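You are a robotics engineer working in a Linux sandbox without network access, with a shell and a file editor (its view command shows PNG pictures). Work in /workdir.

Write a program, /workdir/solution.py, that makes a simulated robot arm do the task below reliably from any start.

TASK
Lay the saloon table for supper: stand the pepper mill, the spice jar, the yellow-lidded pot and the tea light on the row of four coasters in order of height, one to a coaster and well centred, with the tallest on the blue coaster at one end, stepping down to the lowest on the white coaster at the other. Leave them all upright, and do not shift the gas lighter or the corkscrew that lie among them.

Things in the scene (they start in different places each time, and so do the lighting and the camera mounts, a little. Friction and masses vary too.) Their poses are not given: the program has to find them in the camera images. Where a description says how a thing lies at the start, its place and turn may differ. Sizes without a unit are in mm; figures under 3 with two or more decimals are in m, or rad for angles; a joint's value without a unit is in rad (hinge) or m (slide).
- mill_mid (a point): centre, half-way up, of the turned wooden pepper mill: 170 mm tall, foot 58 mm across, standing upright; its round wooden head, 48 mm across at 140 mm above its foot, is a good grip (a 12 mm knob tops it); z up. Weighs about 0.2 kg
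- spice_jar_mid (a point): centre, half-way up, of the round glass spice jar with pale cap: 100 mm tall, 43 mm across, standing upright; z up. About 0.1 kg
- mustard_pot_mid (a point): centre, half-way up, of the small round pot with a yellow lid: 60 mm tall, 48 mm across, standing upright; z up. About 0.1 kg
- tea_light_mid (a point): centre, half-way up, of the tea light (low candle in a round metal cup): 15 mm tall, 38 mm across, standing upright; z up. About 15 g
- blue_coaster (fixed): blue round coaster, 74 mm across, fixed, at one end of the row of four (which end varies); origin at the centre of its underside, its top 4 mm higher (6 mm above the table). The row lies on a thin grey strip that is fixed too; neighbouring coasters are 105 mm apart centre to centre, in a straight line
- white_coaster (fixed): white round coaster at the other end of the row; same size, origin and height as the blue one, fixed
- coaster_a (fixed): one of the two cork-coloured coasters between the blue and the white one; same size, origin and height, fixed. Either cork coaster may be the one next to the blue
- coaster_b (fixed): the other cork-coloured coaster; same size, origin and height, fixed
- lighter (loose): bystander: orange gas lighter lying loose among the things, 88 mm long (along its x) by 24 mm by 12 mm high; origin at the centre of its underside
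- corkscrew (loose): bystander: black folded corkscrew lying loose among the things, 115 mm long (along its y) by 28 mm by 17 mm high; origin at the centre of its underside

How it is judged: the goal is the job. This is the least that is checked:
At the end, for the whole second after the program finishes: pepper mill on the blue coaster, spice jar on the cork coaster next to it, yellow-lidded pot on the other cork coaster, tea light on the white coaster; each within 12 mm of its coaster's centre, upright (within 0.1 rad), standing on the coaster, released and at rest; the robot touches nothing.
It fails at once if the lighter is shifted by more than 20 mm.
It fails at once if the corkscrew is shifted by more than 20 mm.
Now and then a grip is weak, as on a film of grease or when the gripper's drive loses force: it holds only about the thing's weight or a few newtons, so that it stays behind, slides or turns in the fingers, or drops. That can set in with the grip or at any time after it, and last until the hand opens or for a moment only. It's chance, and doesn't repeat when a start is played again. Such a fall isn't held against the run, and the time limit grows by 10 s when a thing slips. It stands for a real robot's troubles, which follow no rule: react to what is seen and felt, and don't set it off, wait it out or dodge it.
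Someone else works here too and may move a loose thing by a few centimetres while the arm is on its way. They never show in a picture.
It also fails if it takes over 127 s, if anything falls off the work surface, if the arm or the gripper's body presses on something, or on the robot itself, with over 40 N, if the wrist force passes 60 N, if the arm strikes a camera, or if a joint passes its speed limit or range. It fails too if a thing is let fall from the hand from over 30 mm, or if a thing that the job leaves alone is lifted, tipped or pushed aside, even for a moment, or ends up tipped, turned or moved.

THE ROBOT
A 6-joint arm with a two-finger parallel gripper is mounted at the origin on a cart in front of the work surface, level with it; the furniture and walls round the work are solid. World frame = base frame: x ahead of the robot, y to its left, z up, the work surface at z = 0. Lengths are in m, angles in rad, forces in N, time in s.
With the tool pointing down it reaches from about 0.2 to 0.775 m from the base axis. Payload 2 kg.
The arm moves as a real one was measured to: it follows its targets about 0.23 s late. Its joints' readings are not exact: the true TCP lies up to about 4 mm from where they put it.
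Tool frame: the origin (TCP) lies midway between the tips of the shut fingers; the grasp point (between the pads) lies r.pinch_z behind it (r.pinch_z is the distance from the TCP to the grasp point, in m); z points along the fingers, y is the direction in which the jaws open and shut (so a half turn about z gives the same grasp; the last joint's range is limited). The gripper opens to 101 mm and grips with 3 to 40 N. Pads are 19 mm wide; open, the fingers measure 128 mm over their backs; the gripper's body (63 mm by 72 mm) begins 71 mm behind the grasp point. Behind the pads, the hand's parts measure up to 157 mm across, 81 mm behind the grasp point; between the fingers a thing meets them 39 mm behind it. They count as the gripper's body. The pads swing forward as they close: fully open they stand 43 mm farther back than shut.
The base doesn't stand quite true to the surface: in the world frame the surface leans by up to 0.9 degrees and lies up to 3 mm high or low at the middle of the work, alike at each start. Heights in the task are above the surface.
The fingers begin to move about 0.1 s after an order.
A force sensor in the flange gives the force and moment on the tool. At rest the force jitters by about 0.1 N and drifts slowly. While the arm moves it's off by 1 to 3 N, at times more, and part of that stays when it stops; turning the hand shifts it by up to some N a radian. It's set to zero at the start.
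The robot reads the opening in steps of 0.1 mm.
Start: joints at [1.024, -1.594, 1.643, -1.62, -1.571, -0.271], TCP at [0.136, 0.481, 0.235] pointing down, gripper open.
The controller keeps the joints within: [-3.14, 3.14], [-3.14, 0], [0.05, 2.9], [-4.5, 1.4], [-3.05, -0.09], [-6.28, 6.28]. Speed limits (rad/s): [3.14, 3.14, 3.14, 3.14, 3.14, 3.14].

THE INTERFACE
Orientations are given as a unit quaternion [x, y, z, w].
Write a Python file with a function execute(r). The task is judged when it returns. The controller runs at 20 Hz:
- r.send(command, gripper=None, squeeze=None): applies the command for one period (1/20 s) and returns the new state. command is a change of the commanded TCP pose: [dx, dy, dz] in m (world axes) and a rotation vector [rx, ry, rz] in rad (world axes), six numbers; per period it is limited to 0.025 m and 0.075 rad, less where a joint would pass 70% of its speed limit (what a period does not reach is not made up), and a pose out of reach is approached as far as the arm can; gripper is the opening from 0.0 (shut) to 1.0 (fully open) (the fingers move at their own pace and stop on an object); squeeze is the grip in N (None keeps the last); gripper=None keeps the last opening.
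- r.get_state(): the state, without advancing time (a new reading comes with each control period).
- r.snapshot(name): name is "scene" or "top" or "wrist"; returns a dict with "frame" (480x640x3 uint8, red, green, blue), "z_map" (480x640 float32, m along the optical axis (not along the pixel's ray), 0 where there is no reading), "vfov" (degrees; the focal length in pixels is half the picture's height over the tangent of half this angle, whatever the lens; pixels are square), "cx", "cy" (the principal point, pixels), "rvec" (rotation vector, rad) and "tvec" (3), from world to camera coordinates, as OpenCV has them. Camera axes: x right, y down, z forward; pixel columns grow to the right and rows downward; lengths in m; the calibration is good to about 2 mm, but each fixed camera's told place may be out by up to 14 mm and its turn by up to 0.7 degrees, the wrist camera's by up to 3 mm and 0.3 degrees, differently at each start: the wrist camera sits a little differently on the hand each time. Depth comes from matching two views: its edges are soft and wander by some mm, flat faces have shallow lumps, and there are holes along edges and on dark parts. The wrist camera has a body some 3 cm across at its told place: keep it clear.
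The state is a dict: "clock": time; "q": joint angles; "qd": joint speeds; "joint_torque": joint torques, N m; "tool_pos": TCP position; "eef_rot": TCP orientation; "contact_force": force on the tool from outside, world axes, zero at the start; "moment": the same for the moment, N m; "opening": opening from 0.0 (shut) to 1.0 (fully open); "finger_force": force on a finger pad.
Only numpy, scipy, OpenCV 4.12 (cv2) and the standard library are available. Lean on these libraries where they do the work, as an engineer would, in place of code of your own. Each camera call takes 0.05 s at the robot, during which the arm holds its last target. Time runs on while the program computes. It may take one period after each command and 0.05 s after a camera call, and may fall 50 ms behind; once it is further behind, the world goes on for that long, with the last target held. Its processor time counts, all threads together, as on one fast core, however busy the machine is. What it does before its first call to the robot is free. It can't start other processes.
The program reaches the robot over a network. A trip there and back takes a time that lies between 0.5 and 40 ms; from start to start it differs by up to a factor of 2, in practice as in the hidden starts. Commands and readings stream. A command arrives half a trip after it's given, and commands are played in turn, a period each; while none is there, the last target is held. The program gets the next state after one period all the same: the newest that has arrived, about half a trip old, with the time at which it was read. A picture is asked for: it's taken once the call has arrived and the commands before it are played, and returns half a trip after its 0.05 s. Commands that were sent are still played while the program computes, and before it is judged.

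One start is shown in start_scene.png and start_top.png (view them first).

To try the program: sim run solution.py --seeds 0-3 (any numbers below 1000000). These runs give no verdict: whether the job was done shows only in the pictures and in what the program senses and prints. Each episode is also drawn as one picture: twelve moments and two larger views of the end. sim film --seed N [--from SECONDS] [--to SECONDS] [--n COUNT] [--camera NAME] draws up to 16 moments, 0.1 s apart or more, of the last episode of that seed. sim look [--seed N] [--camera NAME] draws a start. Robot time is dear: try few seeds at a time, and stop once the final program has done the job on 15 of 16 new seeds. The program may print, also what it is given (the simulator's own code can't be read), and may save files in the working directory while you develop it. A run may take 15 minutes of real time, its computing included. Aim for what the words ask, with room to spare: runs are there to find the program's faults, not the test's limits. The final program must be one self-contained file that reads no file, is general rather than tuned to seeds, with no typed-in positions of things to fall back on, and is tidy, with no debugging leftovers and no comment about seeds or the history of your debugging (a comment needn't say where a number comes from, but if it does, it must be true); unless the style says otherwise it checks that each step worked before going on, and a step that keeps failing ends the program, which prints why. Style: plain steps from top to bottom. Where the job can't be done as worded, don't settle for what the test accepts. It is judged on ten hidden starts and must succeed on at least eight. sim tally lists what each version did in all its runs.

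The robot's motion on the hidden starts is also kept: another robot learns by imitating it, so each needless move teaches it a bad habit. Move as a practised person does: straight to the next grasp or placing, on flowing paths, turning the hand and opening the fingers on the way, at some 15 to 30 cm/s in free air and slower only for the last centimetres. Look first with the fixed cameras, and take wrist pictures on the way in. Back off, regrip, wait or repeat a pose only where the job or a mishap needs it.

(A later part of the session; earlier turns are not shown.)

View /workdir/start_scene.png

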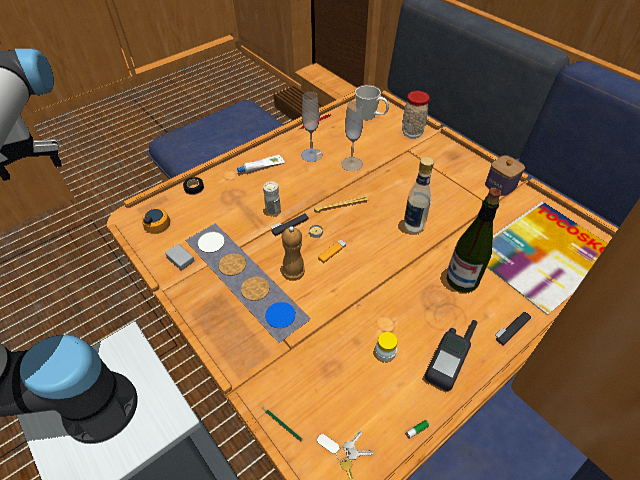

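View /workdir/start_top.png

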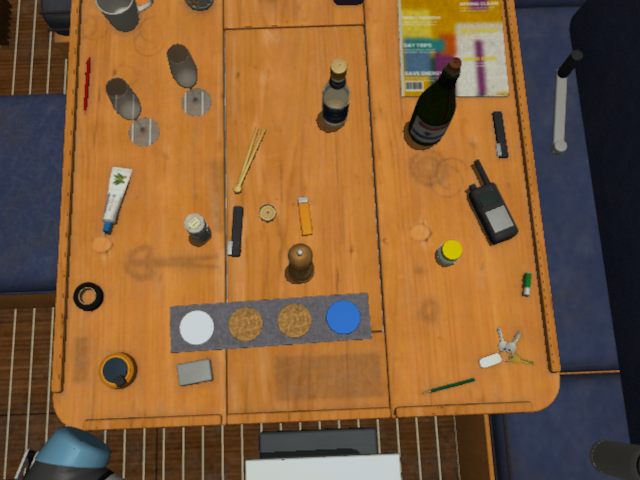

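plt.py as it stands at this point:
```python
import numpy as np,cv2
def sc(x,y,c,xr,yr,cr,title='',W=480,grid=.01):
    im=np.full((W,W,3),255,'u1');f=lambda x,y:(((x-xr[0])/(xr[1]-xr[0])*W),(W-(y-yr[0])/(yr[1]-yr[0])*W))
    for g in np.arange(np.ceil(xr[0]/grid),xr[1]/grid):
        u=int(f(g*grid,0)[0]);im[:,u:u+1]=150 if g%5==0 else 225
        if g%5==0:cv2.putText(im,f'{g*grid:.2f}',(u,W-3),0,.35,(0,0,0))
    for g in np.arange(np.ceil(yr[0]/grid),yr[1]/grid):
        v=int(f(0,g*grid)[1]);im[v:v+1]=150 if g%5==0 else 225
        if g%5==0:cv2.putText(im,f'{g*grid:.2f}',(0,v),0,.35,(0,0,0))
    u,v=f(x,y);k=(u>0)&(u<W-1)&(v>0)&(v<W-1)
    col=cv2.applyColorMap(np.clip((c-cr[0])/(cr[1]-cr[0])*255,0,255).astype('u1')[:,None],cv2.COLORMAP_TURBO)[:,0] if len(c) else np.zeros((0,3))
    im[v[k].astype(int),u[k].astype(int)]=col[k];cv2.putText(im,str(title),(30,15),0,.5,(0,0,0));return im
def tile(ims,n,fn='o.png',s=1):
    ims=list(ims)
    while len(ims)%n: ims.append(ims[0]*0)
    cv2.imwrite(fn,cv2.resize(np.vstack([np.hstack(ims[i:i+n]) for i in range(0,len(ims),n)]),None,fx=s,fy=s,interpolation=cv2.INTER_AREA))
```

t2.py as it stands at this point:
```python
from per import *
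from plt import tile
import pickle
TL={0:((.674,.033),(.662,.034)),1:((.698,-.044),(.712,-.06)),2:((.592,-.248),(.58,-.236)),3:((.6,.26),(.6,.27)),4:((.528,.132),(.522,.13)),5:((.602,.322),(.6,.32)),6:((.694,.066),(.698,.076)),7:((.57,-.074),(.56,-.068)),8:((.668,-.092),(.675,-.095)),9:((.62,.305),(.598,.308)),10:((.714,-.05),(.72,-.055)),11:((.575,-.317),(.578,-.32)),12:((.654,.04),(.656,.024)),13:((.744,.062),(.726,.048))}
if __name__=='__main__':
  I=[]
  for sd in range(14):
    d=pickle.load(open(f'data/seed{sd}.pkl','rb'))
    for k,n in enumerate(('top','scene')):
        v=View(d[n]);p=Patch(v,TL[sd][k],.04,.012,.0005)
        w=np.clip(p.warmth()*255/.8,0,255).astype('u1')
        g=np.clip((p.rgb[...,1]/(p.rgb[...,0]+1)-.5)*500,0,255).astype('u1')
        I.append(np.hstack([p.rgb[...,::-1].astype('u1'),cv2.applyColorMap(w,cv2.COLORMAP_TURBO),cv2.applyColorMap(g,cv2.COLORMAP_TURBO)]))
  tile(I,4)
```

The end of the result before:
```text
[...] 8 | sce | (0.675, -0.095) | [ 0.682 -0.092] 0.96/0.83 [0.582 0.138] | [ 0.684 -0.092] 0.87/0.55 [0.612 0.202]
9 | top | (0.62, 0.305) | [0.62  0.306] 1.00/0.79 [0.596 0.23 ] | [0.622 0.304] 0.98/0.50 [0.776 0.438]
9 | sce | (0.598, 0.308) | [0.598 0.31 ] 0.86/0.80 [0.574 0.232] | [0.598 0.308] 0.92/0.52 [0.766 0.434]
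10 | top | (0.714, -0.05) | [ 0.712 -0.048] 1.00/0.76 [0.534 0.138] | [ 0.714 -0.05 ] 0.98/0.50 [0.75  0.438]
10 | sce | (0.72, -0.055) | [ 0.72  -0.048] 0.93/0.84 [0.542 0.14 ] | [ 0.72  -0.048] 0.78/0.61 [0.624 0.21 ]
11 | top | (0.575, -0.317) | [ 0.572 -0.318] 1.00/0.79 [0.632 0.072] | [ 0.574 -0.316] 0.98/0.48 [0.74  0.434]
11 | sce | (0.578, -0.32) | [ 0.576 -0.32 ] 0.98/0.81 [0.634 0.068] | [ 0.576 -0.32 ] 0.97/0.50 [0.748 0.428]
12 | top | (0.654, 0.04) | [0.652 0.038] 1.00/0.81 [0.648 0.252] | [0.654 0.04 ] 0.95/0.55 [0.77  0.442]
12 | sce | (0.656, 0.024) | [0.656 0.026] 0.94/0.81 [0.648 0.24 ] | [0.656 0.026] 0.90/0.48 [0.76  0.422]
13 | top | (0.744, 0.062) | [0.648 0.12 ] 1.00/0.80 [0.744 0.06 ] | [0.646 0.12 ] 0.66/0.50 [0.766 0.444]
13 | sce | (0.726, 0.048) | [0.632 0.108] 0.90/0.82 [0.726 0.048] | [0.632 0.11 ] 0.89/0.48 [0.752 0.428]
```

```bash
cd /workdir; cat > solution.py <<'E'
"""Stand the pepper mill, spice jar, pot and tea light on the coasters, tallest on the blue one.

The fixed cameras give a rough map; wrist pictures taken on the way refine it. Positions are kept
in the table frame: the world frame turned and raised so that the table top is z = 0.
A hand pose is [x, y, z, yaw] of the TCP, with the fingers pointing down.
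"""
from dataclasses import dataclass

import cv2
import numpy as np
from scipy.ndimage import gaussian_filter1d
from scipy.spatial.transform import Rotation

cv2.setNumThreads(1)

PERIOD = 0.05
REACH = 0.775
FULL_OPENING = 0.101
WORK_CENTRE, WORK_HALF = np.array([0.55, 0.0]), np.array([0.30, 0.48])  # the area that is searched
COASTER_PITCH, COASTER_RADIUS, COASTER_TOP = 0.105, 0.037, 0.006
LOW = 0.025           # the lighter, the corkscrew and the tea light are all lower than this
CARRY_HEIGHT = 0.027  # clears the low things, yet a thing that slips has not far to fall
CENTRED = 0.007       # a thing further than this from its coaster's centre is set down again
UNSEEN = 9.0          # height given to pixels without a depth reading
TRIES = 5


class Mishap(Exception):
    """A step went wrong and is worth another try."""


class Failure(Exception):
    """The job cannot go on."""


@dataclass(eq=False)
class Thing:
    name: str
    coaster: int            # counted from the blue one
    height: float
    radius: float
    face: float             # height of the round upper face that the cameras look for,
    face_radius: float      # its radius,
    face_band: tuple        # and how far below and above that height it reaches
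    width: float            # across the grip
    tips: float             # height of the fingertips above the foot when gripped
    squeeze: float
    xy: np.ndarray = None   # where it stands
    base: float = 0.0       # height of what it stands on
    crown: float = None     # height of the middle of its top above its foot, as the wrist sees it


def supper_things():
    return [
        Thing("pepper mill", 0, 0.170, 0.029, 0.152, 0.021, (0.006, 0.022), 0.048, 0.125, 20),
        Thing("spice jar", 1, 0.100, 0.022, 0.100, 0.0205, (0.005, 0.006), 0.043, 0.064, 20),
        Thing("yellow-lidded pot", 2, 0.060, 0.024, 0.060, 0.021, (0.005, 0.006), 0.048, 0.022, 20),
        Thing("tea light", 3, 0.015, 0.019, 0.011, 0.019, (0.006, 0.008), 0.038, 0.004, 10),
    ]


def distance(a, b):
    return np.linalg.norm(np.subtract(a, b), axis=-1)


# ---------------------------------------------------------------------------------------- seeing

class View:
    """A camera picture in the table frame, with each pixel's height above the table."""

    def __init__(self, shot, row=None):
        focal = 240 / np.tan(np.radians(shot["vfov"]) / 2)
        self.lens = np.array([[focal, 0, shot["cx"]], [0, focal, shot["cy"]], [0, 0, 1]])
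        self.rgb = shot["frame"]
        self.depth = cv2.medianBlur(shot["z_map"], 3)
        self.rot = cv2.Rodrigues(np.asarray(shot["rvec"], float))[0]
        self.eye = -self.rot.T @ shot["tvec"]

        slope_x, slope_y, level = self.fit_table(row)
        self.lean = Rotation.from_rotvec([slope_y, -slope_x, 0]).as_matrix()
        self.origin = np.array([0, 0, level])
        self.rot, self.eye = self.rot @ self.lean, (self.eye - self.origin) @ self.lean

        k = self.rot[:, 2] @ np.linalg.inv(self.lens)
        v, u = np.ogrid[:480, :640]
        height = self.eye[2] + self.depth * (k[0] * u + k[1] * v + k[2])
        self.height = np.where(self.depth > 0, height, UNSEEN).astype(np.float32)

    def fit_table(self, row):
        p = self.points(8).reshape(-1, 3)
        p = p[(np.abs(p[:, :2] - WORK_CENTRE) < WORK_HALF).all(1) & (np.abs(p[:, 2]) < 0.04)]
        if row is not None:
            p = p[distance(p[:, None, :2], row).min(1) > 0.07]
        if len(p) < 150:
            raise Mishap("the camera sees too little of the table")
        terms = np.c_[p[:, :2], np.ones(len(p))]
        plane = np.array([0, 0, np.median(p[:, 2])])
        for band in (0.012, 0.006, 0.003, 0.002, 0.002):
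            keep = np.abs(terms @ plane - p[:, 2]) < band
            plane = np.linalg.lstsq(terms[keep], p[keep, 2], rcond=None)[0]
        return plane

    def points(self, stride):
        v, u = np.mgrid[:480:stride, :640:stride]
        rays = np.dstack([u, v, np.ones_like(u)]) @ (np.linalg.inv(self.lens).T @ self.rot)
        return self.eye + rays * self.depth[::stride, ::stride, None]

    def height_towards(self, points):
        """Height of whatever is seen in the direction of each point."""
        p = (np.atleast_2d(points) - self.eye) @ self.rot.T @ self.lens.T
        u, v = np.round(p[:, :2] / np.maximum(p[:, 2:], 1e-3)).astype(int).T
        inside = (u >= 0) & (u < 640) & (v >= 0) & (v < 480)
        return np.where(inside, self.height[v.clip(0, 479), u.clip(0, 639)], UNSEEN)

    def top_at(self, xy, ceiling):
        """Height of the top of what stands at xy, or None if it is hidden."""
        p = self.points(3).reshape(-1, 3)
        z = p[(distance(p[:, :2], xy) < 0.013) & (p[:, 2] < ceiling), 2]
        return np.median(z) if len(z) > 10 else None


class Patch:
    """A level rectangle of cells at some height above the table, as one view shows it."""

    def __init__(self, view, centre, half, level, cell):
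        self.cell, self.corner = cell, centre - half
        rows, columns = (2 * np.broadcast_to(half, 2) / cell).astype(int) + 1
        origin = view.rot @ (np.r_[self.corner, level] - view.eye)
        warp = view.lens @ np.c_[view.rot[:, 1] * cell, view.rot[:, 0] * cell, origin]
        rgb = cv2.warpPerspective(view.rgb, warp, (columns, rows),
                                  flags=cv2.INTER_LINEAR | cv2.WARP_INVERSE_MAP)
        self.height = cv2.warpPerspective(view.height, warp, (columns, rows), borderValue=UNSEEN,
                                          flags=cv2.INTER_NEAREST | cv2.WARP_INVERSE_MAP)
        self.red, self.green, self.blue = cv2.split(rgb.astype(np.float32))
        self.warmth = (self.red - self.blue) / (self.red + self.blue + 10)  # same in shade and sun

    def peak(self, score):
        _, best, _, (j, i) = cv2.minMaxLoc(score)
        return self.corner + self.cell * np.array([i, j]), best

    def offsets(self, radius):
        n = int(radius / self.cell) + 1
        dx, dy = np.mgrid[-n:n + 1, -n:n + 1].astype(np.float32) * self.cell
        return dx, dy, np.hypot(dx, dy) + 1e-9

    @staticmethod
    def correlate(image, kernel):
        return cv2.filter2D(image.astype(np.float32), -1, kernel, borderType=cv2.BORDER_CONSTANT)

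    def disc_score(self, mask, ceiling, radius, slack):
        """Up to 1 where the mask fills a disc and is empty round it; hidden cells do not vote."""
        _, _, rho = self.offsets(radius + slack + 0.009)
        inner = rho * (rho < radius - slack)
        outer = (rho > radius + slack) & (rho < radius + slack + 0.009)
        votes = np.where(self.height > ceiling, 0, np.where(mask, 1, -1))
        return self.correlate(votes, (inner / inner.sum() - outer / outer.sum()) / 2)

    def coaster_score(self, index):
        """The share of a coaster's rim that shows its step in colour to the grey strip."""
        feature = (-self.warmth, self.warmth, self.warmth, np.log(self.blue + 10))[index]
        gradient = np.gradient(cv2.GaussianBlur(feature, (0, 0), 1.0))
        seen = cv2.erode((self.height < COASTER_TOP + 0.01).astype(np.uint8), np.ones((5, 5)))
        gain = seen / np.maximum(np.hypot(*gradient), 0.075)
        dx, dy, rho = self.offsets(COASTER_RADIUS + 3 * self.cell)
        ring = np.exp(-0.5 * ((rho - COASTER_RADIUS) / self.cell) ** 2)
        ring /= ring.sum()
        return -sum(self.correlate(g * gain, ring * d / rho) for g, d in zip(gradient, (dx, dy)))


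def find_row(view):
    """The four coaster centres, blue first, and how well their rims show."""
    patch = Patch(view, WORK_CENTRE, WORK_HALF, COASTER_TOP, 0.002)
    scores = [patch.coaster_score(index) for index in range(4)]
    blue, _ = patch.peak(scores[0] + patch.disc_score(patch.warmth < -0.2, LOW, COASTER_RADIUS, 0))
    angle = np.radians(np.arange(0, 360, 0.25))
    rows = blue + COASTER_PITCH * np.arange(4)[:, None, None] * np.c_[np.cos(angle), np.sin(angle)]
    cells = ((rows - patch.corner) / patch.cell).astype(np.float32)
    support = np.mean([cv2.remap(score, c[None, :, 1], c[None, :, 0], cv2.INTER_LINEAR)[0]
                       for score, c in zip(scores, cells)], axis=0)
    return rows[:, support.argmax()], support.max()


def find_from_afar(view, thing):
    """Search the whole work area in a fixed camera's view. Returns the place and a score."""
    level = thing.base + thing.face
    patch = Patch(view, WORK_CENTRE, WORK_HALF, level, 0.002)
    if thing.height > LOW:
        below, above = np.add(thing.face_band, (0.010, 0.006))
        score = patch.disc_score(patch.height > level - below, level + above, thing.face_radius, 0.003)
        if "yellow" in thing.name:
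            yellow = (patch.warmth > 0.3) & (patch.green > 0.8 * patch.red)
            score = np.minimum(score, patch.disc_score(yellow, level + above, thing.face_radius, 0.003))
    else:
        # The tea light barely shows in depth: it is a disc paler than the wood, with bright wax.
        wood = cv2.medianBlur((patch.warmth * 255).clip(0, 255).astype(np.uint8), 51) / 255
        daylight = cv2.medianBlur(patch.green.astype(np.uint8), 51)
        pale = patch.warmth < wood - 0.08
        wax = pale & (patch.warmth > 0.25 * wood) & (patch.green > 0.75 * daylight)
        shape = (patch.disc_score(pale, 0.03, thing.radius + 0.002, 0.003)
                 + patch.disc_score(patch.height > thing.base + 0.004, 0.03, thing.radius, 0.003)) / 2
        score = np.minimum(shape, cv2.blur(wax.astype(np.float32), (9, 9)) + 0.2)
    return patch.peak(score)


def find_nearby(view, thing, xy, base, within):
    """The centre of an upright thing in a wrist view, near xy and with its foot at height base."""
    level = base + thing.face
    patch = Patch(view, xy, within + thing.radius + 0.01, level, 0.001)
    below, above = thing.face_band
    mask = patch.height > level - below
    return patch.peak(patch.disc_score(mask, level + above, thing.face_radius, 0))


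def alignment(source, target, weight):
    """The level turn and shift that bring source points onto target points, as a function."""
    a, b = (np.asarray(p) @ [1, 1j] for p in (source, target))
    mid_a, mid_b = np.average(a, weights=weight), np.average(b, weights=weight)
    turn = np.sum(weight * (b - mid_b) * np.conj(a - mid_a)) + 0.002  # a single point gives no turn

    def move(xy):
        z = (xy @ [1, 1j] - mid_a) * turn / abs(turn) + mid_b
        return np.stack([z.real, z.imag], axis=-1)
    return move


def highest_per_cell(points, cell):
    points = points[np.argsort(-points[:, 2])]
    _, first = np.unique(np.floor(points[:, :2] / cell) @ [1, 10000], return_index=True)
    return points[first]


class Table:
    """What is known of the table: the coasters, the four things, and all else as a set of points."""

    def __init__(self):
        self.things = supper_things()
        self.row = None
        self.clutter = np.empty((0, 3))
        self.lean, self.origin = np.eye(3), np.zeros(3)

    def to_world(self, pose):
        return np.concatenate([pose[..., :3] @ self.lean.T + self.origin, pose[..., 3:]], axis=-1)

    def from_world(self, pose):
        return np.r_[(pose[:3] - self.origin) @ self.lean, pose[3:]]

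    def fixed_views(self, arm):
        """The fixed cameras' views that show the row, each with its alignment to the known row."""
        views = []
        for name in ("top", "scene"):
            try:
                view = View(arm.r.snapshot(name))
            except Mishap:
                continue
            row, support = find_row(view)
            if support > 0.4:
                self.row = row if self.row is None else self.row
                views.append((view, alignment(row, self.row, np.ones(4))))
        return views

    def survey(self, arm):
        """Map the table from the fixed cameras."""
        views = self.fixed_views(arm)
        if not views:
            raise Failure("neither fixed camera shows the row of coasters")
        for thing in self.things:
            thing.xy = self.best_sighting(views, thing)
        for view, move in views:
            smooth = cv2.medianBlur(view.height, 5)
            raised = (smooth > 0.008) & (smooth < 0.45) & (np.abs(view.height - smooth) < 0.01)
            p = view.points(2)[raised[::2, ::2]]
            p = p[(np.abs(p[:, :2] - WORK_CENTRE) < WORK_HALF + [0.02, 0.05]).all(1)]
            p[:, :2] = move(p[:, :2])
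            self.add_clutter(p, np.r_[move(view.eye[:2]), view.eye[2]], 0.018)

    @staticmethod
    def best_sighting(views, thing):
        sightings = [(move, *find_from_afar(view, thing)) for view, move in views]
        sightings = [(score, move(xy)) for move, xy, score in sightings
                     if score > 0.62 and np.hypot(*xy) < REACH + 0.03]
        return max(sightings, key=lambda s: s[0])[1] if sightings else None

    def add_clutter(self, p, eye, blur):
        """Keep the points that belong neither to the row nor to one of the four things."""
        p = p[(distance(p[:, None, :2], self.row).min(1) > COASTER_RADIUS + 0.01) | (p[:, 2] > LOW)]
        for thing in self.things:
            if thing.xy is not None:
                # Soft edges leave stray points all along the lines of sight that graze a thing.
                ray = p - eye
                first = (thing.base + thing.height + blur - eye[2]) / ray[:, 2]
                nearest = ray[:, :2] @ (thing.xy - eye[:2]) / (ray[:, :2] ** 2).sum(1)
                along = np.clip(nearest, first, 1)
                gap = distance(eye[:2] + along[:, None] * ray[:, :2], thing.xy)
                p = p[(gap > thing.radius + blur) | (first > 1)]
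        self.clutter = highest_per_cell(np.r_[self.clutter, p], 0.008)

    def look(self, arm, held=None):
        """Take a wrist picture and bring the map up to date. Returns it and the things it showed."""
        view = View(arm.wrist_picture(), self.row)
        self.lean, self.origin = view.lean, view.origin
        self.refine_row(view)
        seen = []
        for thing in self.things:
            if thing is held or thing.xy is None:
                continue
            if view.height_towards(np.r_[thing.xy, thing.height])[0] == UNSEEN and thing is not arm.target:
                continue
            xy, score = find_nearby(view, thing, thing.xy, thing.base, 0.06)
            if score > 0.62:
                thing.xy = xy
                seen.append(thing)
        if held is None and arm.position_in(view)[2] > 2 * LOW:
            self.refresh_low_clutter(view)
        return view, seen

    def refine_row(self, view):
        """Move the whole map so that the row lies where the wrist camera sees it."""
        found, weight = self.row.copy(), np.zeros(4)
        for index, xy in enumerate(self.row):
            if view.height_towards(np.c_[xy + 0.03 * np.r_[np.eye(2), -np.eye(2)], np.zeros(4)]).min() < LOW:
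                patch = Patch(view, xy, COASTER_RADIUS + 0.04, COASTER_TOP, 0.001)
                found[index], score = patch.peak(patch.coaster_score(index))
                weight[index] = score ** 2 if score > 0.45 else 0
        if weight.any():
            move = alignment(self.row, found, weight)
            self.row = move(self.row)
            self.clutter[:, :2] = move(self.clutter[:, :2])
            for thing in self.things:
                thing.xy = None if thing.xy is None else move(thing.xy)

    def refresh_low_clutter(self, view):
        """The lighter and the corkscrew may have been moved: replace what the wrist can see anew."""
        clear = cv2.erode((view.height < LOW).astype(np.uint8), np.ones((7, 7))) > 0
        stale = (self.clutter[:, 2] < LOW) & (view.height_towards(self.clutter) < 0.004)
        self.clutter = self.clutter[~stale]
        self.add_clutter(view.points(4)[(clear & (view.height > 0.007))[::4, ::4]], view.eye, 0.006)

    def obstacles(self, but):
        angle = np.linspace(0, 2 * np.pi, 16, endpoint=False)
        circle = np.c_[np.cos(angle), np.sin(angle)]
        rims = [np.c_[t.xy + t.radius * circle, np.full(16, t.base + t.height)]
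                for t in self.things if t is not but and t.xy is not None]
        return np.concatenate([self.clutter, *rims])


# -------------------------------------------------------------------------------------- planning

def pad_retreat(width):
    """How far behind the TCP the fingertips are at an opening; they swing on 55 mm links."""
    return 0.0549 - np.sqrt(0.055 ** 2 - (0.0032 + width / 2) ** 2)


def hand_shape(width, gripping):
    """Rounded boxes in the hand's frame: centre x, y, half sizes, rounding, underside over the TCP."""
    tips = pad_retreat(gripping)
    return [(0, 0, 0.010, width / 2 + 0.014, 0, tips),           # fingers
            (0, 0, 0.013, width / 2 + 0.030, 0, tips + 0.040),   # their links
            (0, 0, 0.036, 0.042, 0, 0.086),                      # gripper's body
            (0.060, -0.010, 0.040, 0.010, 0.018, 0.150),         # wrist camera and its bracket
            (0, 0, 0, 0, 0.060, 0.210)]                          # the arm's wrist


def gaps(poses, shape, points):
    """For each box: its level distance to each point at each pose, and its underside."""
    d = points[None, :, :2] - poses[:, None, :2]
    cos, sin = np.cos(poses[:, 3:4]), np.sin(poses[:, 3:4])
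    x, y = cos * d[..., 0] + sin * d[..., 1], cos * d[..., 1] - sin * d[..., 0]
    for cx, cy, half_x, half_y, rounding, underside in shape:
        gap = np.hypot(np.maximum(np.abs(x - cx) - half_x, 0), np.maximum(np.abs(y - cy) - half_y, 0))
        yield gap - rounding, underside


def clearance(poses, shape, points):
    """The hand's least level distance, at each pose, to the points that it does not pass over."""
    points = points[distance(points[:, :2], poses[0, :2]) < 0.2]
    return np.min([np.where(points[:, 2] + 0.01 > poses[:, 2:3] + underside, gap, 1).min(1, initial=1)
                   for gap, underside in gaps(poses, shape, points)], axis=0)


def roomy_pose(position, yaw_now, shape, points):
    """The pose at a position that leaves the hand room for the least turning."""
    turn = np.radians(np.arange(-180, 180, 5))
    poses = np.c_[np.tile(position, (len(turn), 1)), yaw_now + turn]
    cramped = np.maximum(0.028 - clearance(poses, shape, points), 0) / 0.01
    wound_up = np.maximum(np.abs(poses[:, 3] - np.pi / 2) - np.pi, 0)
    return poses[np.argmin(np.abs(turn) + cramped ** 2 + 10 * wound_up)]


def taut(z):
    """The line of a string pulled tight over a row of heights."""
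    knots = [0]
    while knots[-1] < len(z) - 1:
        ahead = z[knots[-1] + 1:] - z[knots[-1]]
        knots.append(knots[-1] + 1 + np.argmax(ahead / np.arange(1, len(ahead) + 1)))
    return np.interp(np.arange(len(z)), knots, z[knots])


def route(start, goal, leave, enter, shape, points):
    """Corner poses of a way up to height `leave`, across, and down from height `enter`.

    It bends round what is in the way, or arches over it if that is shorter.
    """
    span = distance(start[:2], goal[:2])
    u = np.linspace(0, 1, int(span / 0.015) + 3)
    side = np.array([start[1] - goal[1], goal[0] - start[0]]) / max(span, 0.1)
    margin = np.minimum(0.010 + 0.2 * span * np.minimum(u, 1 - u), 0.028)[:, None]
    points = points[distance(points[:, :2], (start[:2] + goal[:2]) / 2) < span / 2 + 0.2]
    points = points[points[:, 2] + 0.025 > min(leave, enter) + min(box[-1] for box in shape)]
    tops = points[:, 2] + np.where(points[:, 2] < LOW, 0.010, 0.025)
    options = []
    for bend in (0, 0.025, -0.025, 0.05, -0.05, 0.08, -0.08, 0.12, -0.12):
        way = start + u[:, None] * (goal - start)
        way[:, :2] += bend * 4 * (u * (1 - u))[:, None] * side
        needed = np.max([np.where(gap < margin, tops - underside, -1).max(1, initial=-1)
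                         for gap, underside in gaps(way, shape, points)], axis=0)
        direct = np.linspace(leave, enter, len(u))
        way[:, 2] = taut(np.maximum(needed, direct))
        corners = np.vstack([start, way, goal])
        length = distance(corners[1:, :3], corners[:-1, :3]).sum()
        radius = np.hypot(way[1:-1, 0], way[1:-1, 1])
        out_of_reach = np.any((radius > REACH - 0.02) | (radius < 0.28))
        overflown = span * np.mean(needed > direct - 0.012)
        options.append((length + (way[:, 2] - direct).max() + 0.5 * overflown + out_of_reach, corners))
        if not overflown and not out_of_reach:
            break
    return min(options, key=lambda option: option[0])[1]


class Path:
    """Corner poses rounded into a smooth, timed path that slows for bends and for its end."""
    STEP, ACCELERATION = 0.002, 0.7
    METRES = np.array([1, 1, 1, 0.2])  # a radian of turning counts as 0.2 m

    def __init__(self, corners, rounding, top_speed, velocity):
        s = np.r_[0, np.cumsum(distance(corners[1:] * self.METRES, corners[:-1] * self.METRES) + 1e-9)]
        even = np.linspace(0, s[-1], int(s[-1] / self.STEP) + 3)
        poses = np.column_stack([np.interp(even, s, column) for column in corners.T])
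        sigma = rounding / self.STEP
        pad = int(4 * sigma) + 2
        poses = np.pad(poses, ((pad, pad), (0, 0)), "reflect", reflect_type="odd")
        self.poses = gaussian_filter1d(poses, sigma, axis=0)[pad:-pad]

        steps = np.diff(self.poses * self.METRES, axis=0)
        ds = np.linalg.norm(steps, axis=1) + 1e-9
        heading = steps / ds[:, None]
        bend = np.r_[0, distance(heading[1:], heading[:-1]) / ds[1:], 0] + 1e-6
        self.left = np.r_[np.cumsum(ds[::-1])[::-1], 0]
        speed = np.minimum(np.minimum(np.sqrt(self.ACCELERATION / bend), 0.02 + 3.5 * self.left), top_speed)
        speed[0], speed[-1] = max(heading[0] @ (velocity * self.METRES), 0), 0
        for i in range(len(ds)):
            speed[i + 1] = min(speed[i + 1], np.sqrt(speed[i] ** 2 + 2 * self.ACCELERATION * ds[i]))
        for i in reversed(range(len(ds))):
            speed[i] = min(speed[i], np.sqrt(speed[i + 1] ** 2 + 2 * self.ACCELERATION * ds[i]))
        self.times = np.r_[0, np.cumsum(2 * ds / (speed[1:] + speed[:-1]))]
        self.velocities = np.vstack([heading * speed[:-1, None] / self.METRES, 0 * velocity])

    def at(self, time):
        """Pose, velocity and the length of path left."""
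        pose, velocity = (np.array([np.interp(time, self.times, column) for column in table.T])
                          for table in (self.poses, self.velocities))
        return pose, velocity, np.interp(time, self.times, self.left)


# ---------------------------------------------------------------------------------------- moving

def orientation(pose):
    return Rotation.from_euler("xz", [np.pi, pose[3]])


class Arm:
    """Streams poses, in the world frame, to the robot."""
    LEAD = 0.10          # commands run this far ahead, to cancel most of the arm's sluggishness
    PICTURE_TIME = 0.08  # the target stands still for about this long during a picture

    def __init__(self, r):
        self.r = r
        self.state = r.get_state()
        self.sent_position = self.state["tool_pos"].copy()
        self.sent_rotation = Rotation.from_quat(self.state["eef_rot"])
        forward = self.sent_rotation.apply([1, 0, 0])
        self.pose = np.r_[self.sent_position, np.arctan2(forward[1], forward[0])]
        self.velocity = np.zeros(4)
        self.path = self.target = None
        self.width = self.state["opening"] * FULL_OPENING
        self.squeeze = None
        shot = r.snapshot("wrist")
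        self.tcp_in_camera = Rotation.from_rotvec(shot["rvec"]).apply(self.sent_position) + shot["tvec"]

    def position_in(self, view):
        """Where the TCP was, in the table frame, when a wrist picture was taken."""
        return view.eye + self.tcp_in_camera @ view.rot

    @property
    def opening(self):
        return self.state["opening"] * FULL_OPENING

    def send(self):
        ahead = self.pose + self.LEAD * self.velocity
        step = ahead[:3] - self.sent_position
        turn = (orientation(ahead) * self.sent_rotation.inv()).as_rotvec()
        scale = 1 / max(1, np.linalg.norm(step) / 0.024, np.linalg.norm(turn) / 0.074)
        self.sent_position = self.sent_position + scale * step
        self.sent_rotation = Rotation.from_rotvec(scale * turn) * self.sent_rotation
        self.state = self.r.send(scale * np.r_[step, turn], min(self.width / FULL_OPENING, 1), self.squeeze)

    def advance(self, time):
        self.time += time
        pose, self.velocity, self.left = self.path.at(self.time)
        miss = self.goal - self.path.poses[-1] - self.shift
        self.shift += miss * min(0.3, 0.006 / (np.linalg.norm(miss) + 1e-9))
        self.pose = pose + self.shift
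        self.send()

    def travel(self, corners, rounding, top_speed):
        """Follow a path, yielding the length left each period. `goal` may be corrected meanwhile."""
        self.path = Path(corners, rounding, top_speed, self.velocity)
        self.goal, self.shift, self.time, self.owed = corners[-1], np.zeros(4), 0.0, 0.0
        while self.time < self.path.times[-1] or distance(self.pose, self.goal) > 0.0005:
            time, self.owed = PERIOD + self.owed, 0.0
            self.advance(time)
            yield self.left
        self.path = None

    def move(self, corners, rounding=0.01, top_speed=0.2):
        for _ in self.travel(corners, rounding, top_speed):
            pass

    def wrist_picture(self):
        """On a path, the time that a picture takes is made up before and after it."""
        if self.path is not None:
            self.advance(PERIOD + self.PICTURE_TIME / 2)
            self.owed = self.PICTURE_TIME / 2
        return self.r.snapshot("wrist")

    def stop(self):
        """Stay where the hand is now."""
        self.path, self.velocity = None, np.zeros(4)
        self.pose = np.r_[self.state["tool_pos"], self.pose[3:]]
        self.send()

    def wait(self, seconds, until=lambda: False):
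        for _ in range(round(seconds / PERIOD)):
            if until():
                break
            self.send()

    def settle(self):
        self.wait(0.6, until=lambda: distance(self.state["tool_pos"], self.pose[:3]) < 0.001)


class Bump:
    """Notices a push on the hand, against the force sensor's slowly wandering zero."""

    def __init__(self, arm, newtons):
        self.arm, self.newtons, self.zero = arm, newtons, arm.state["contact_force"]

    def felt(self):
        force = self.arm.state["contact_force"] - self.zero
        self.zero = self.zero + 0.1 * force
        return np.linalg.norm(force) > self.newtons


# ------------------------------------------------------------------------------------- the steps

def open_width(thing):
    return thing.width + (0.028 if thing.height > LOW else 0.022)


def grip_height(thing):
    """Height of the TCP above the thing's foot while it is gripped."""
    return thing.tips - pad_retreat(thing.width)


def clear_height(table, pose, width):
    """TCP height at which the open fingers are well above any thing that stands between them."""
    tops = [t.base + t.height for t in table.things
            if t.xy is not None and distance(t.xy, pose[:2]) < 0.06]
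    return max([pose[2]] + [top + 0.04 - pad_retreat(width) for top in tops])


def reach(arm, table, thing):
    """Bring the open fingers round the thing, following it by wrist pictures on the way in."""
    arm.target = thing
    shape = hand_shape(open_width(thing), thing.width)
    for _ in range(TRIES):
        start, points = table.from_world(arm.pose), table.obstacles(thing)
        goal = roomy_pose(np.r_[thing.xy, thing.base + grip_height(thing)], start[3], shape, points)
        room = clearance(goal[None], shape, points)[0]
        if room < 0.002:
            raise Failure(f"there is no room for the fingers round the {thing.name}")
        leave, enter = clear_height(table, start, arm.width), clear_height(table, goal, open_width(thing))
        beyond = points[(distance(points[:, :2], start[:2]) > 0.04) | (points[:, 2] + 0.02 > leave)]
        corners = route(start, goal, leave, max(enter, goal[2] + 0.06), shape, beyond)
        descent = corners[-2, 2] - goal[2]
        looks, seen, bump = [descent + 0.24, descent + 0.09, descent - 0.005], False, Bump(arm, 9)
        for left in arm.travel(table.to_world(corners), 0.025, 0.27):
            if bump.felt():
                raise Mishap(f"the hand touched something on its way to the {thing.name}")
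            if left < descent + 0.15 and table.from_world(arm.pose)[2] > leave - 0.03 or left < descent:
                arm.width = open_width(thing)
            if looks and left < looks[0]:
                due, looks = looks[0], [mark for mark in looks if mark < left]
                if due - left > 0.05 and looks:
                    continue
                view, shown = table.look(arm)
                if thing in shown:
                    seen = True
                elif not looks and not seen:
                    raise Mishap(f"the {thing.name} is not standing where it was expected")
                moved, goal[:2] = distance(goal[:2], thing.xy), thing.xy
                cramped = clearance(goal[None], shape, table.obstacles(thing))[0] < min(room - 0.004, 0.010)
                if cramped or moved > 0.008 + 0.3 * max(left - descent, 0):
                    break
                arm.goal = table.to_world(goal)
        else:
            view, shown = table.look(arm)
            if thing not in shown:
                raise Mishap(f"the {thing.name} is not between the fingers")
            if distance(thing.xy, goal[:2]) < 0.005:
                top = view.top_at(thing.xy, thing.base + thing.height + 0.01)
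                thing.crown = thing.crown if top is None else top - thing.base
                return
    raise Mishap(f"the {thing.name} could not be lined up with")


def grip(arm, thing):
    arm.width, arm.squeeze = 0.0, thing.squeeze
    arm.wait(0.25)
    for _ in range(20):
        before = arm.opening
        arm.send()
        if before - arm.opening < 0.0003:
            break
    if abs(arm.opening - thing.width) > 0.008:
        raise Mishap(f"the fingers closed to {arm.opening * 1000:.0f} mm on the {thing.name}")


def foot_in_hand(arm, table, thing, expected):
    """Where the held thing's foot is, relative to the TCP, by a wrist picture."""
    view, _ = table.look(arm, held=thing)
    tcp = arm.position_in(view)
    foot = tcp + expected
    top = view.top_at(foot[:2], foot[2] + thing.height + 0.012)
    if top is None:
        return expected
    xy, score = find_nearby(view, thing, foot[:2], top - thing.crown, 0.015)
    print('  held', np.round(np.r_[xy, top - thing.crown] - tcp - expected, 4), round(score, 2), np.round(tcp, 3))
    return np.r_[xy if score > 0.5 else foot[:2], top - thing.crown] - tcp


def carry(arm, table, thing):
    """Lift the gripped thing a little, take it across and stand it on its coaster."""
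    start, points, gripped = table.from_world(arm.pose), table.obstacles(thing), arm.opening
    foot = np.array([0, 0, thing.base - start[2]])
    shape = hand_shape(gripped + 0.02, gripped) + [(0, 0, 0, 0, thing.radius, foot[2])]
    goal = roomy_pose(np.r_[table.row[thing.coaster], COASTER_TOP] - foot, start[3], shape[:-1], points)
    cruise = CARRY_HEIGHT - foot[2]
    corners = route(start, goal, cruise, cruise, shape, points)
    descent = corners[-2, 2] - goal[2]
    lifted, aimed, bump = False, False, Bump(arm, 7)
    for left in arm.travel(table.to_world(corners), 0.011, 0.22):
        thing.xy = table.from_world(arm.state["tool_pos"])[:2]
        if abs(arm.opening - gripped) > 0.003:
            raise Mishap(f"the {thing.name} slipped from the fingers")
        if bump.felt():
            if left < 0.008:
                arm.stop()
                break
            raise Mishap(f"the {thing.name} touched something on its way")
        check_lift = not lifted and table.from_world(arm.pose)[2] > start[2] + 0.008
        check_aim = lifted and not aimed and left < descent + 0.05
        if check_lift or check_aim:
            lifted, aimed = True, check_aim
            now = foot_in_hand(arm, table, thing, foot)
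            if foot[2] - now[2] > 0.004:
                raise Mishap(f"the {thing.name} is sliding in the fingers")
            goal[:3] = np.r_[table.row[thing.coaster], COASTER_TOP] - now
            arm.goal = table.to_world(goal)
    arm.settle()
    thing.xy, thing.base = table.row[thing.coaster].copy(), COASTER_TOP


def let_go(arm, thing):
    arm.width = open_width(thing)
    arm.wait(0.6, until=lambda: arm.opening > thing.width + 0.012)


def check_placed(arm, table, thing):
    if thing not in table.look(arm)[1]:
        raise Mishap(f"the {thing.name} is not standing on its coaster")
    miss = distance(thing.xy, table.row[thing.coaster])
    if miss > CENTRED:
        raise Mishap(f"the {thing.name} stands {miss * 1000:.0f} mm off centre")
    print(f"The {thing.name} stands on its coaster, {miss * 1000:.0f} mm from the centre.")


def rise(arm, table, height):
    start = table.from_world(arm.pose)
    arm.move(table.to_world(np.array([start, start + [0, 0, height, 0]])))


def lay(arm, table, thing):
    for _ in range(TRIES):
        try:
            reach(arm, table, thing)
            grip(arm, thing)
            carry(arm, table, thing)
            let_go(arm, thing)
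            check_placed(arm, table, thing)
            return
        except Mishap as mishap:
            print(f"Mishap at {arm.state['clock']:.1f} s: {mishap}.")
            arm.stop()
            arm.wait(1)
            raise Failure('dev')
    raise Failure(f"the {thing.name} could not be placed in {TRIES} tries")


def execute(r):
    arm, table = Arm(r), Table()
    try:
        table.survey(arm)
        for thing in table.things:
            lay(arm, table, thing)
        rise(arm, table, 0.09)
        arm.settle()
    except Failure as failure:
        print(f"Stopped: {failure}.")
E
cat > wrap.py <<'E'

_execute = execute
def execute(r):
    import pickle, hashlib, time
    log, pics = [], []
    class W:
        pinch_z = r.pinch_z
        def get_state(s): return r.get_state()
        def send(s, c, gripper=None, squeeze=None):
            gripper, squeeze = FAULT(r.get_state(), gripper, squeeze)
            st = r.send(c, gripper, squeeze); log.append((c, gripper, st)); return st
        def snapshot(s, n):
            p = r.snapshot(n); pics.append((n, r.get_state(), p)); return p
    try: _execute(W())
    finally:
        k = hashlib.md5(pics[1][2]['tvec'].tobytes()).hexdigest()[:6]
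        pickle.dump((log, pics), open(f'/workdir/data/r{k}.pkl', 'wb')); print('LOG', k)
FAULT = lambda st, g, s: (g, s)
E
cat > dev.sh <<'E'
cd /workdir; cat solution.py wrap.py $2 > dev.py; sim run dev.py --seeds $1 | tee last.log
python3 - <<'P'
import re,os
for s,h in re.findall(r'seed (\d+):.*?LOG (\w+)',open('last.log').read(),re.S): os.rename(f'data/r{h}.pkl',f'data/run{s}.pkl')
P
E
cat > t4.py <<'E'
from solution import *
from plt import *
import pickle,time,types
np.set_printoptions(precision=3,suppress=True,linewidth=220)
I=[]
for sd in range(14):
    d=pickle.load(open(f'data/seed{sd}.pkl','rb'))
    arm=types.SimpleNamespace(r=types.SimpleNamespace(snapshot=lambda n:d[n]))
    t0=time.process_time();T=Table();T.survey(arm);t1=time.process_time()
    print(sd,round(t1-t0,2),len(T.clutter),[t.xy for t in T.things],[[round(find_from_afar(v,t)[1],2) for t in T.things] for v,m in T.fixed_views(arm)])
    p=T.obstacles(None);im=sc(-p[:,1],p[:,0],p[:,2],(-.5,.5),(0,1),(0,.1),sd,W=500,grid=.1);im=cv2.erode(im,np.ones((2,2)))
    px=lambda q:(int((.5-q[1])*500),int((1-q[0])*500))
    for c in T.row:cv2.circle(im,px(c),18,(0,0,0))
    pose=np.r_[.136,.481,.235,1.295]
    for th in T.things:
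        t0=time.process_time()
        sh=hand_shape(open_width(th),th.width);P=T.obstacles(th)
        g=roomy_pose(np.r_[th.xy,grip_height(th)],pose[3],sh,P)
        lv=clear_height(T,pose,.07)
        c=route(pose,g,lv,max(clear_height(T,g,.07),g[2]+.06),sh,P[(distance(P[:,:2],pose[:2])>.04)|(P[:,2]+.02>lv)]);pa=Path(c,.025,.27,np.zeros(4));t1=time.process_time()
        cv2.polylines(im,[np.array([px(q) for q in pa.poses])],False,(0,160,0))
        sh2=sh+[(0,0,0,0,th.radius,-g[2])]
        g2=roomy_pose(np.r_[T.row[th.coaster],g[2]+.006],g[3],sh,P)
        c2=route(g,g2,g[2]+.027,g[2]+.027,sh2,P);pb=Path(c2,.011,.22,np.zeros(4));t2=time.process_time()
        cv2.polylines(im,[np.array([px(q) for q in pb.poses])],False,(0,0,255))
        print('   ',th.name[:5],'yaw',round(g[3],2),round(g2[3],2),'room',clearance(g[None],sh,P),'zmax',c[:,2].max().round(3),'carry',(c2[:,2].max()-g[2]).round(3),'T',pa.times[-1].round(1),pb.times[-1].round(1),'cpu',round(t1-t0,3),round(t2-t1,3))
        th.xy=T.row[th.coaster];th.base=.006;pose=g2
    I.append(im[50:400])
tile(I,4)
E
python3 t4.py
```

View /workdir/o.png

```text
0 0.32 1326 [array([0.568, 0.242]), array([ 0.662, -0.138]), array([ 0.586, -0.016]), array([0.676, 0.032])] [[0.92, 0.98, 0.98, 0.94], [0.7, 0.89, 0.81, 0.84]]
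    peppe yaw 1.3 1.3 room [1.] zmax 0.235 carry 0.027 T 2.9 2.9 cpu 0.003 0.009
    spice yaw 1.3 1.3 room [0.076] zmax 0.201 carry 0.057 T 2.1 1.8 cpu 0.002 0.005
    yello yaw 1.3 1.3 room [0.037] zmax 0.131 carry 0.027 T 1.8 1.5 cpu 0.002 0.001
    tea l yaw 1.56 1.56 room [0.026] zmax 0.091 carry 0.027 T 2.1 2.0 cpu 0.002 0.006
1 0.3 1418 [array([ 0.59 , -0.016]), array([ 0.584, -0.23 ]), array([0.544, 0.312]), array([ 0.7  , -0.042])] [[0.9, 0.97, 0.99, 0.92], [0.7, 0.91, 0.76, 0.85]]
    peppe yaw 1.3 1.3 room [1.] zmax 0.235 carry 0.027 T 3.6 1.8 cpu 0.003 0.003
    spice yaw 1.3 1.3 room [1.] zmax 0.201 carry 0.027 T 2.9 2.3 cpu 0.003 0.003
    yello yaw 1.3 1.3 room [0.092] zmax 0.154 carry 0.109 T 2.8 3.2 cpu 0.004 0.015
    tea l yaw 1.3 1.3 room [0.085] zmax 0.091 carry 0.027 T 2.1 2.1 cpu 0.002 0.003
2 0.3 1332 [array([0.528, 0.17 ]), array([0.61 , 0.172]), array([ 0.682, -0.054]), array([ 0.59 , -0.248])] [[0.9, 0.99, 1.0, 0.96], [0.75, 0.79, 0.79, 0.84]]
    peppe yaw 1.3 1.3 room [1.] zmax 0.235 carry 0.027 T 2.9 2.9 cpu 0.002 0.004
    spice yaw 1.3 1.3 room [1.] zmax 0.201 carry 0.027 T 3.2 2.6 cpu 0.002 0.003
    yello yaw 1.3 1.3 room [0.042] zmax 0.131 carry 0.027 T 2.2 1.7 cpu 0.002 0.002
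    tea l yaw 1.3 1.3 room [0.049] zmax 0.091 carry 0.027 T 2.1 2.4 cpu 0.003 0.009
3 0.29 1448 [array([ 0.658, -0.015]), array([ 0.672, -0.173]), array([0.561, 0.008]), array([0.622, 0.252])] [[0.55, 0.5, 0.29, 0.48], [0.71, 0.88, 0.83, 0.75]]
    peppe yaw 1.3 1.3 room [0.] zmax 0.235 carry 0.224 T 3.9 3.5 cpu 0.005 0.008
    spice yaw 1.3 1.3 room [0.] zmax 0.311 carry 0.253 T 3.7 3.9 cpu 0.005 0.01
    yello yaw 3.04 2.6 room [0.028] zmax 0.131 carry 0.077 T 2.7 2.0 cpu 0.002 0.005
    tea l yaw 2.6 2.78 room [0.031] zmax 0.091 carry 0.131 T 2.8 3.5 cpu 0.005 0.022
4 0.3 1175 [array([ 0.604, -0.294]), array([0.61 , 0.346]), array([ 0.628, -0.112]), array([0.528, 0.132])] [[0.88, 0.95, 0.88, 0.98], [0.86, 0.78, 0.59, 0.83]]
    peppe yaw 1.3 1.3 room [1.] zmax 0.449 carry 0.027 T 5.1 2.8 cpu 0.008 0.011
    spice yaw 1.3 1.3 room [1.] zmax 0.201 carry 0.027 T 2.5 2.9 cpu 0.002 0.013
    yello yaw 1.3 1.3 room [0.031] zmax 0.131 carry 0.027 T 1.8 1.4 cpu 0.002 0.001
    tea l yaw 1.3 1.3 room [0.035] zmax 0.091 carry 0.027 T 2.4 2.8 cpu 0.003 0.008
5 0.31 1302 [array([0.594, 0.202]), array([ 0.537, -0.245]), array([ 0.614, -0.204]), array([0.602, 0.32 ])] [[0.9, 0.89, 0.79, 0.96], [0.65, 0.96, 0.46, 0.75]]
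    peppe yaw 1.3 1.3 room [1.] zmax 0.235 carry 0.027 T 3.1 2.3 cpu 0.002 0.006
    spice yaw 1.3 1.3 room [0.029] zmax 0.201 carry 0.085 T 2.3 2.9 cpu 0.002 0.011
    yello yaw 1.3 1.3 room [0.132] zmax 0.131 carry 0.03 T 2.7 2.9 cpu 0.003 0.014
    tea l yaw 1.3 1.3 room [0.12] zmax 0.091 carry 0.027 T 2.1 1.4 cpu 0.002 0.002
6 0.33 1319 [array([0.644, 0.162]), array([ 0.608, -0.208]), array([ 0.67 , -0.258]), array([0.694, 0.064])] [[0.93, 0.99, 0.96, 0.8], [0.68, 0.93, 0.9, 0.88]]
    peppe yaw 1.3 1.3 room [1.] zmax 0.235 carry 0.027 T 3.3 2.8 cpu 0.003 0.009
    spice yaw 1.73 1.73 room [0.026] zmax 0.201 carry 0.027 T 2.1 2.0 cpu 0.002 0.004
    yello yaw 1.73 1.73 room [0.077] zmax 0.131 carry 0.027 T 2.5 2.7 cpu 0.004 0.013
    tea l yaw 1.73 1.73 room [0.03] zmax 0.091 carry 0.027 T 2.2 2.0 cpu 0.002 0.002
7 0.3 1319 [array([ 0.65 , -0.216]), array([ 0.696, -0.006]), array([0.662, 0.192]), array([ 0.57 , -0.075])] [[0.94, 0.97, 0.95, 0.88], [0.78, 0.82, 0.84, 0.9]]
    peppe yaw 1.3 1.3 room [0.122] zmax 0.235 carry 0.027 T 4.3 3.3 cpu 0.003 0.017
    spice yaw 1.3 1.3 room [0.117] zmax 0.201 carry 0.027 T 2.6 2.1 cpu 0.002 0.006
    yello yaw 1.3 1.3 room [0.021] zmax 0.131 carry 0.027 T 2.2 2.3 cpu 0.002 0.007
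    tea l yaw 1.3 1.3 room [0.056] zmax 0.091 carry 0.027 T 1.9 1.5 cpu 0.001 0.001
8 0.33 1469 [array([0.55 , 0.024]), array([ 0.52, -0.22]), array([0.604, 0.21 ]), array([ 0.668, -0.094])] [[0.91, 0.99, 0.95, 0.91], [0.72, 0.95, 0.71, 0.89]]
    peppe yaw 1.3 1.3 room [1.] zmax 0.235 carry 0.027 T 3.4 1.9 cpu 0.003 0.003
    spice yaw 1.3 1.3 room [1.] zmax 0.201 carry 0.027 T 3.1 2.5 cpu 0.002 0.004
    yello yaw 1.3 1.3 room [0.05] zmax 0.131 carry 0.027 T 2.1 2.3 cpu 0.002 0.008
    tea l yaw 1.56 1.56 room [0.026] zmax 0.091 carry 0.027 T 2.2 1.9 cpu 0.002 0.002
9 0.34 1326 [array([ 0.584, -0.008]), array([0.618, 0.122]), array([ 0.686, -0.218]), array([0.622, 0.304])] [[0.93, 0.89, 0.99, 0.94], [0.81, 0.88, 0.79, 0.88]]
    peppe yaw 1.3 1.3 room [1.] zmax 0.335 carry 0.027 T 3.9 1.9 cpu 0.004 0.002
    spice yaw 1.3 1.3 room [1.] zmax 0.201 carry 0.027 T 2.7 2.1 cpu 0.002 0.003
    yello yaw 1.3 1.3 room [0.076] zmax 0.131 carry 0.027 T 2.2 2.3 cpu 0.003 0.006
    tea l yaw 1.3 1.3 room [0.044] zmax 0.091 carry 0.027 T 2.6 2.3 cpu 0.002 0.009
10 0.32 1354 [array([ 0.592, -0.262]), array([0.618, 0.218]), array([ 0.642, -0.008]), array([ 0.714, -0.05 ])] [[0.8, 0.95, 0.98, 0.99], [0.78, 0.81, 0.84, 0.81]]
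    peppe yaw 1.3 1.3 room [0.057] zmax 0.235 carry 0.027 T 4.3 3.0 cpu 0.004 0.005
    spice yaw 1.3 1.38 room [0.046] zmax 0.201 carry 0.027 T 2.2 1.9 cpu 0.002 0.006
    yello yaw 1.73 1.73 room [0.026] zmax 0.131 carry 0.027 T 2.1 1.5 cpu 0.002 0.002
    tea l yaw 1.73 1.73 room [0.029] zmax 0.091 carry 0.027 T 2.1 1.8 cpu 0.002 0.001
11 0.32 1099 [array([ 0.644, -0.008]), array([0.592, 0.314]), array([0.61, 0.17]), array([ 0.572, -0.315])] [[0.9, 0.99, 1.0, 0.95], [0.7, 0.77, 0.8, 0.98]]
    peppe yaw 1.3 1.3 room [1.] zmax 0.235 carry 0.027 T 3.7 2.1 cpu 0.003 0.003
    spice yaw 1.3 1.3 room [0.1] zmax 0.201 carry 0.097 T 2.2 2.7 cpu 0.002 0.01
    yello yaw 1.3 1.3 room [0.054] zmax 0.131 carry 0.027 T 2.3 2.5 cpu 0.002 0.006
    tea l yaw 1.3 1.3 room [0.033] zmax 0.091 carry 0.027 T 2.5 2.0 cpu 0.003 0.002
12 0.31 1360 [array([ 0.604, -0.258]), array([0.58 , 0.108]), array([0.608, 0.366]), array([0.656, 0.04 ])] [[0.91, 0.97, 0.99, 0.91], [0.8, 0.9, 0.76, 0.85]]
    peppe yaw 1.3 1.3 room [0.084] zmax 0.235 carry 0.027 T 4.3 2.0 cpu 0.004 0.002
    spice yaw 1.3 1.3 room [0.114] zmax 0.201 carry 0.027 T 2.1 1.4 cpu 0.002 0.001
    yello yaw 1.3 1.3 room [0.077] zmax 0.131 carry 0.027 T 2.6 1.9 cpu 0.002 0.002
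    tea l yaw 1.3 1.3 room [0.047] zmax 0.091 carry 0.027 T 2.0 2.2 cpu 0.002 0.007
13 0.29 1341 [array([ 0.66 , -0.098]), array([0.664, 0.252]), array([ 0.638, -0.254]), array([0.647, 0.123])] [[0.81, 0.97, 1.0, 0.8], [0.73, 0.87, 0.94, 0.87]]
    peppe yaw 1.3 1.3 room [1.] zmax 0.235 carry 0.027 T 4.0 1.8 cpu 0.003 0.002
    spice yaw 1.3 1.3 room [1.] zmax 0.201 carry 0.027 T 2.9 2.4 cpu 0.002 0.004
    yello yaw 1.3 1.3 room [0.065] zmax 0.131 carry 0.03 T 2.7 2.9 cpu 0.004 0.017
    tea l yaw 1.3 1.3 room [0.044] zmax 0.091 carry 0.027 T 2.0 1.8 cpu 0.002 0.002
```

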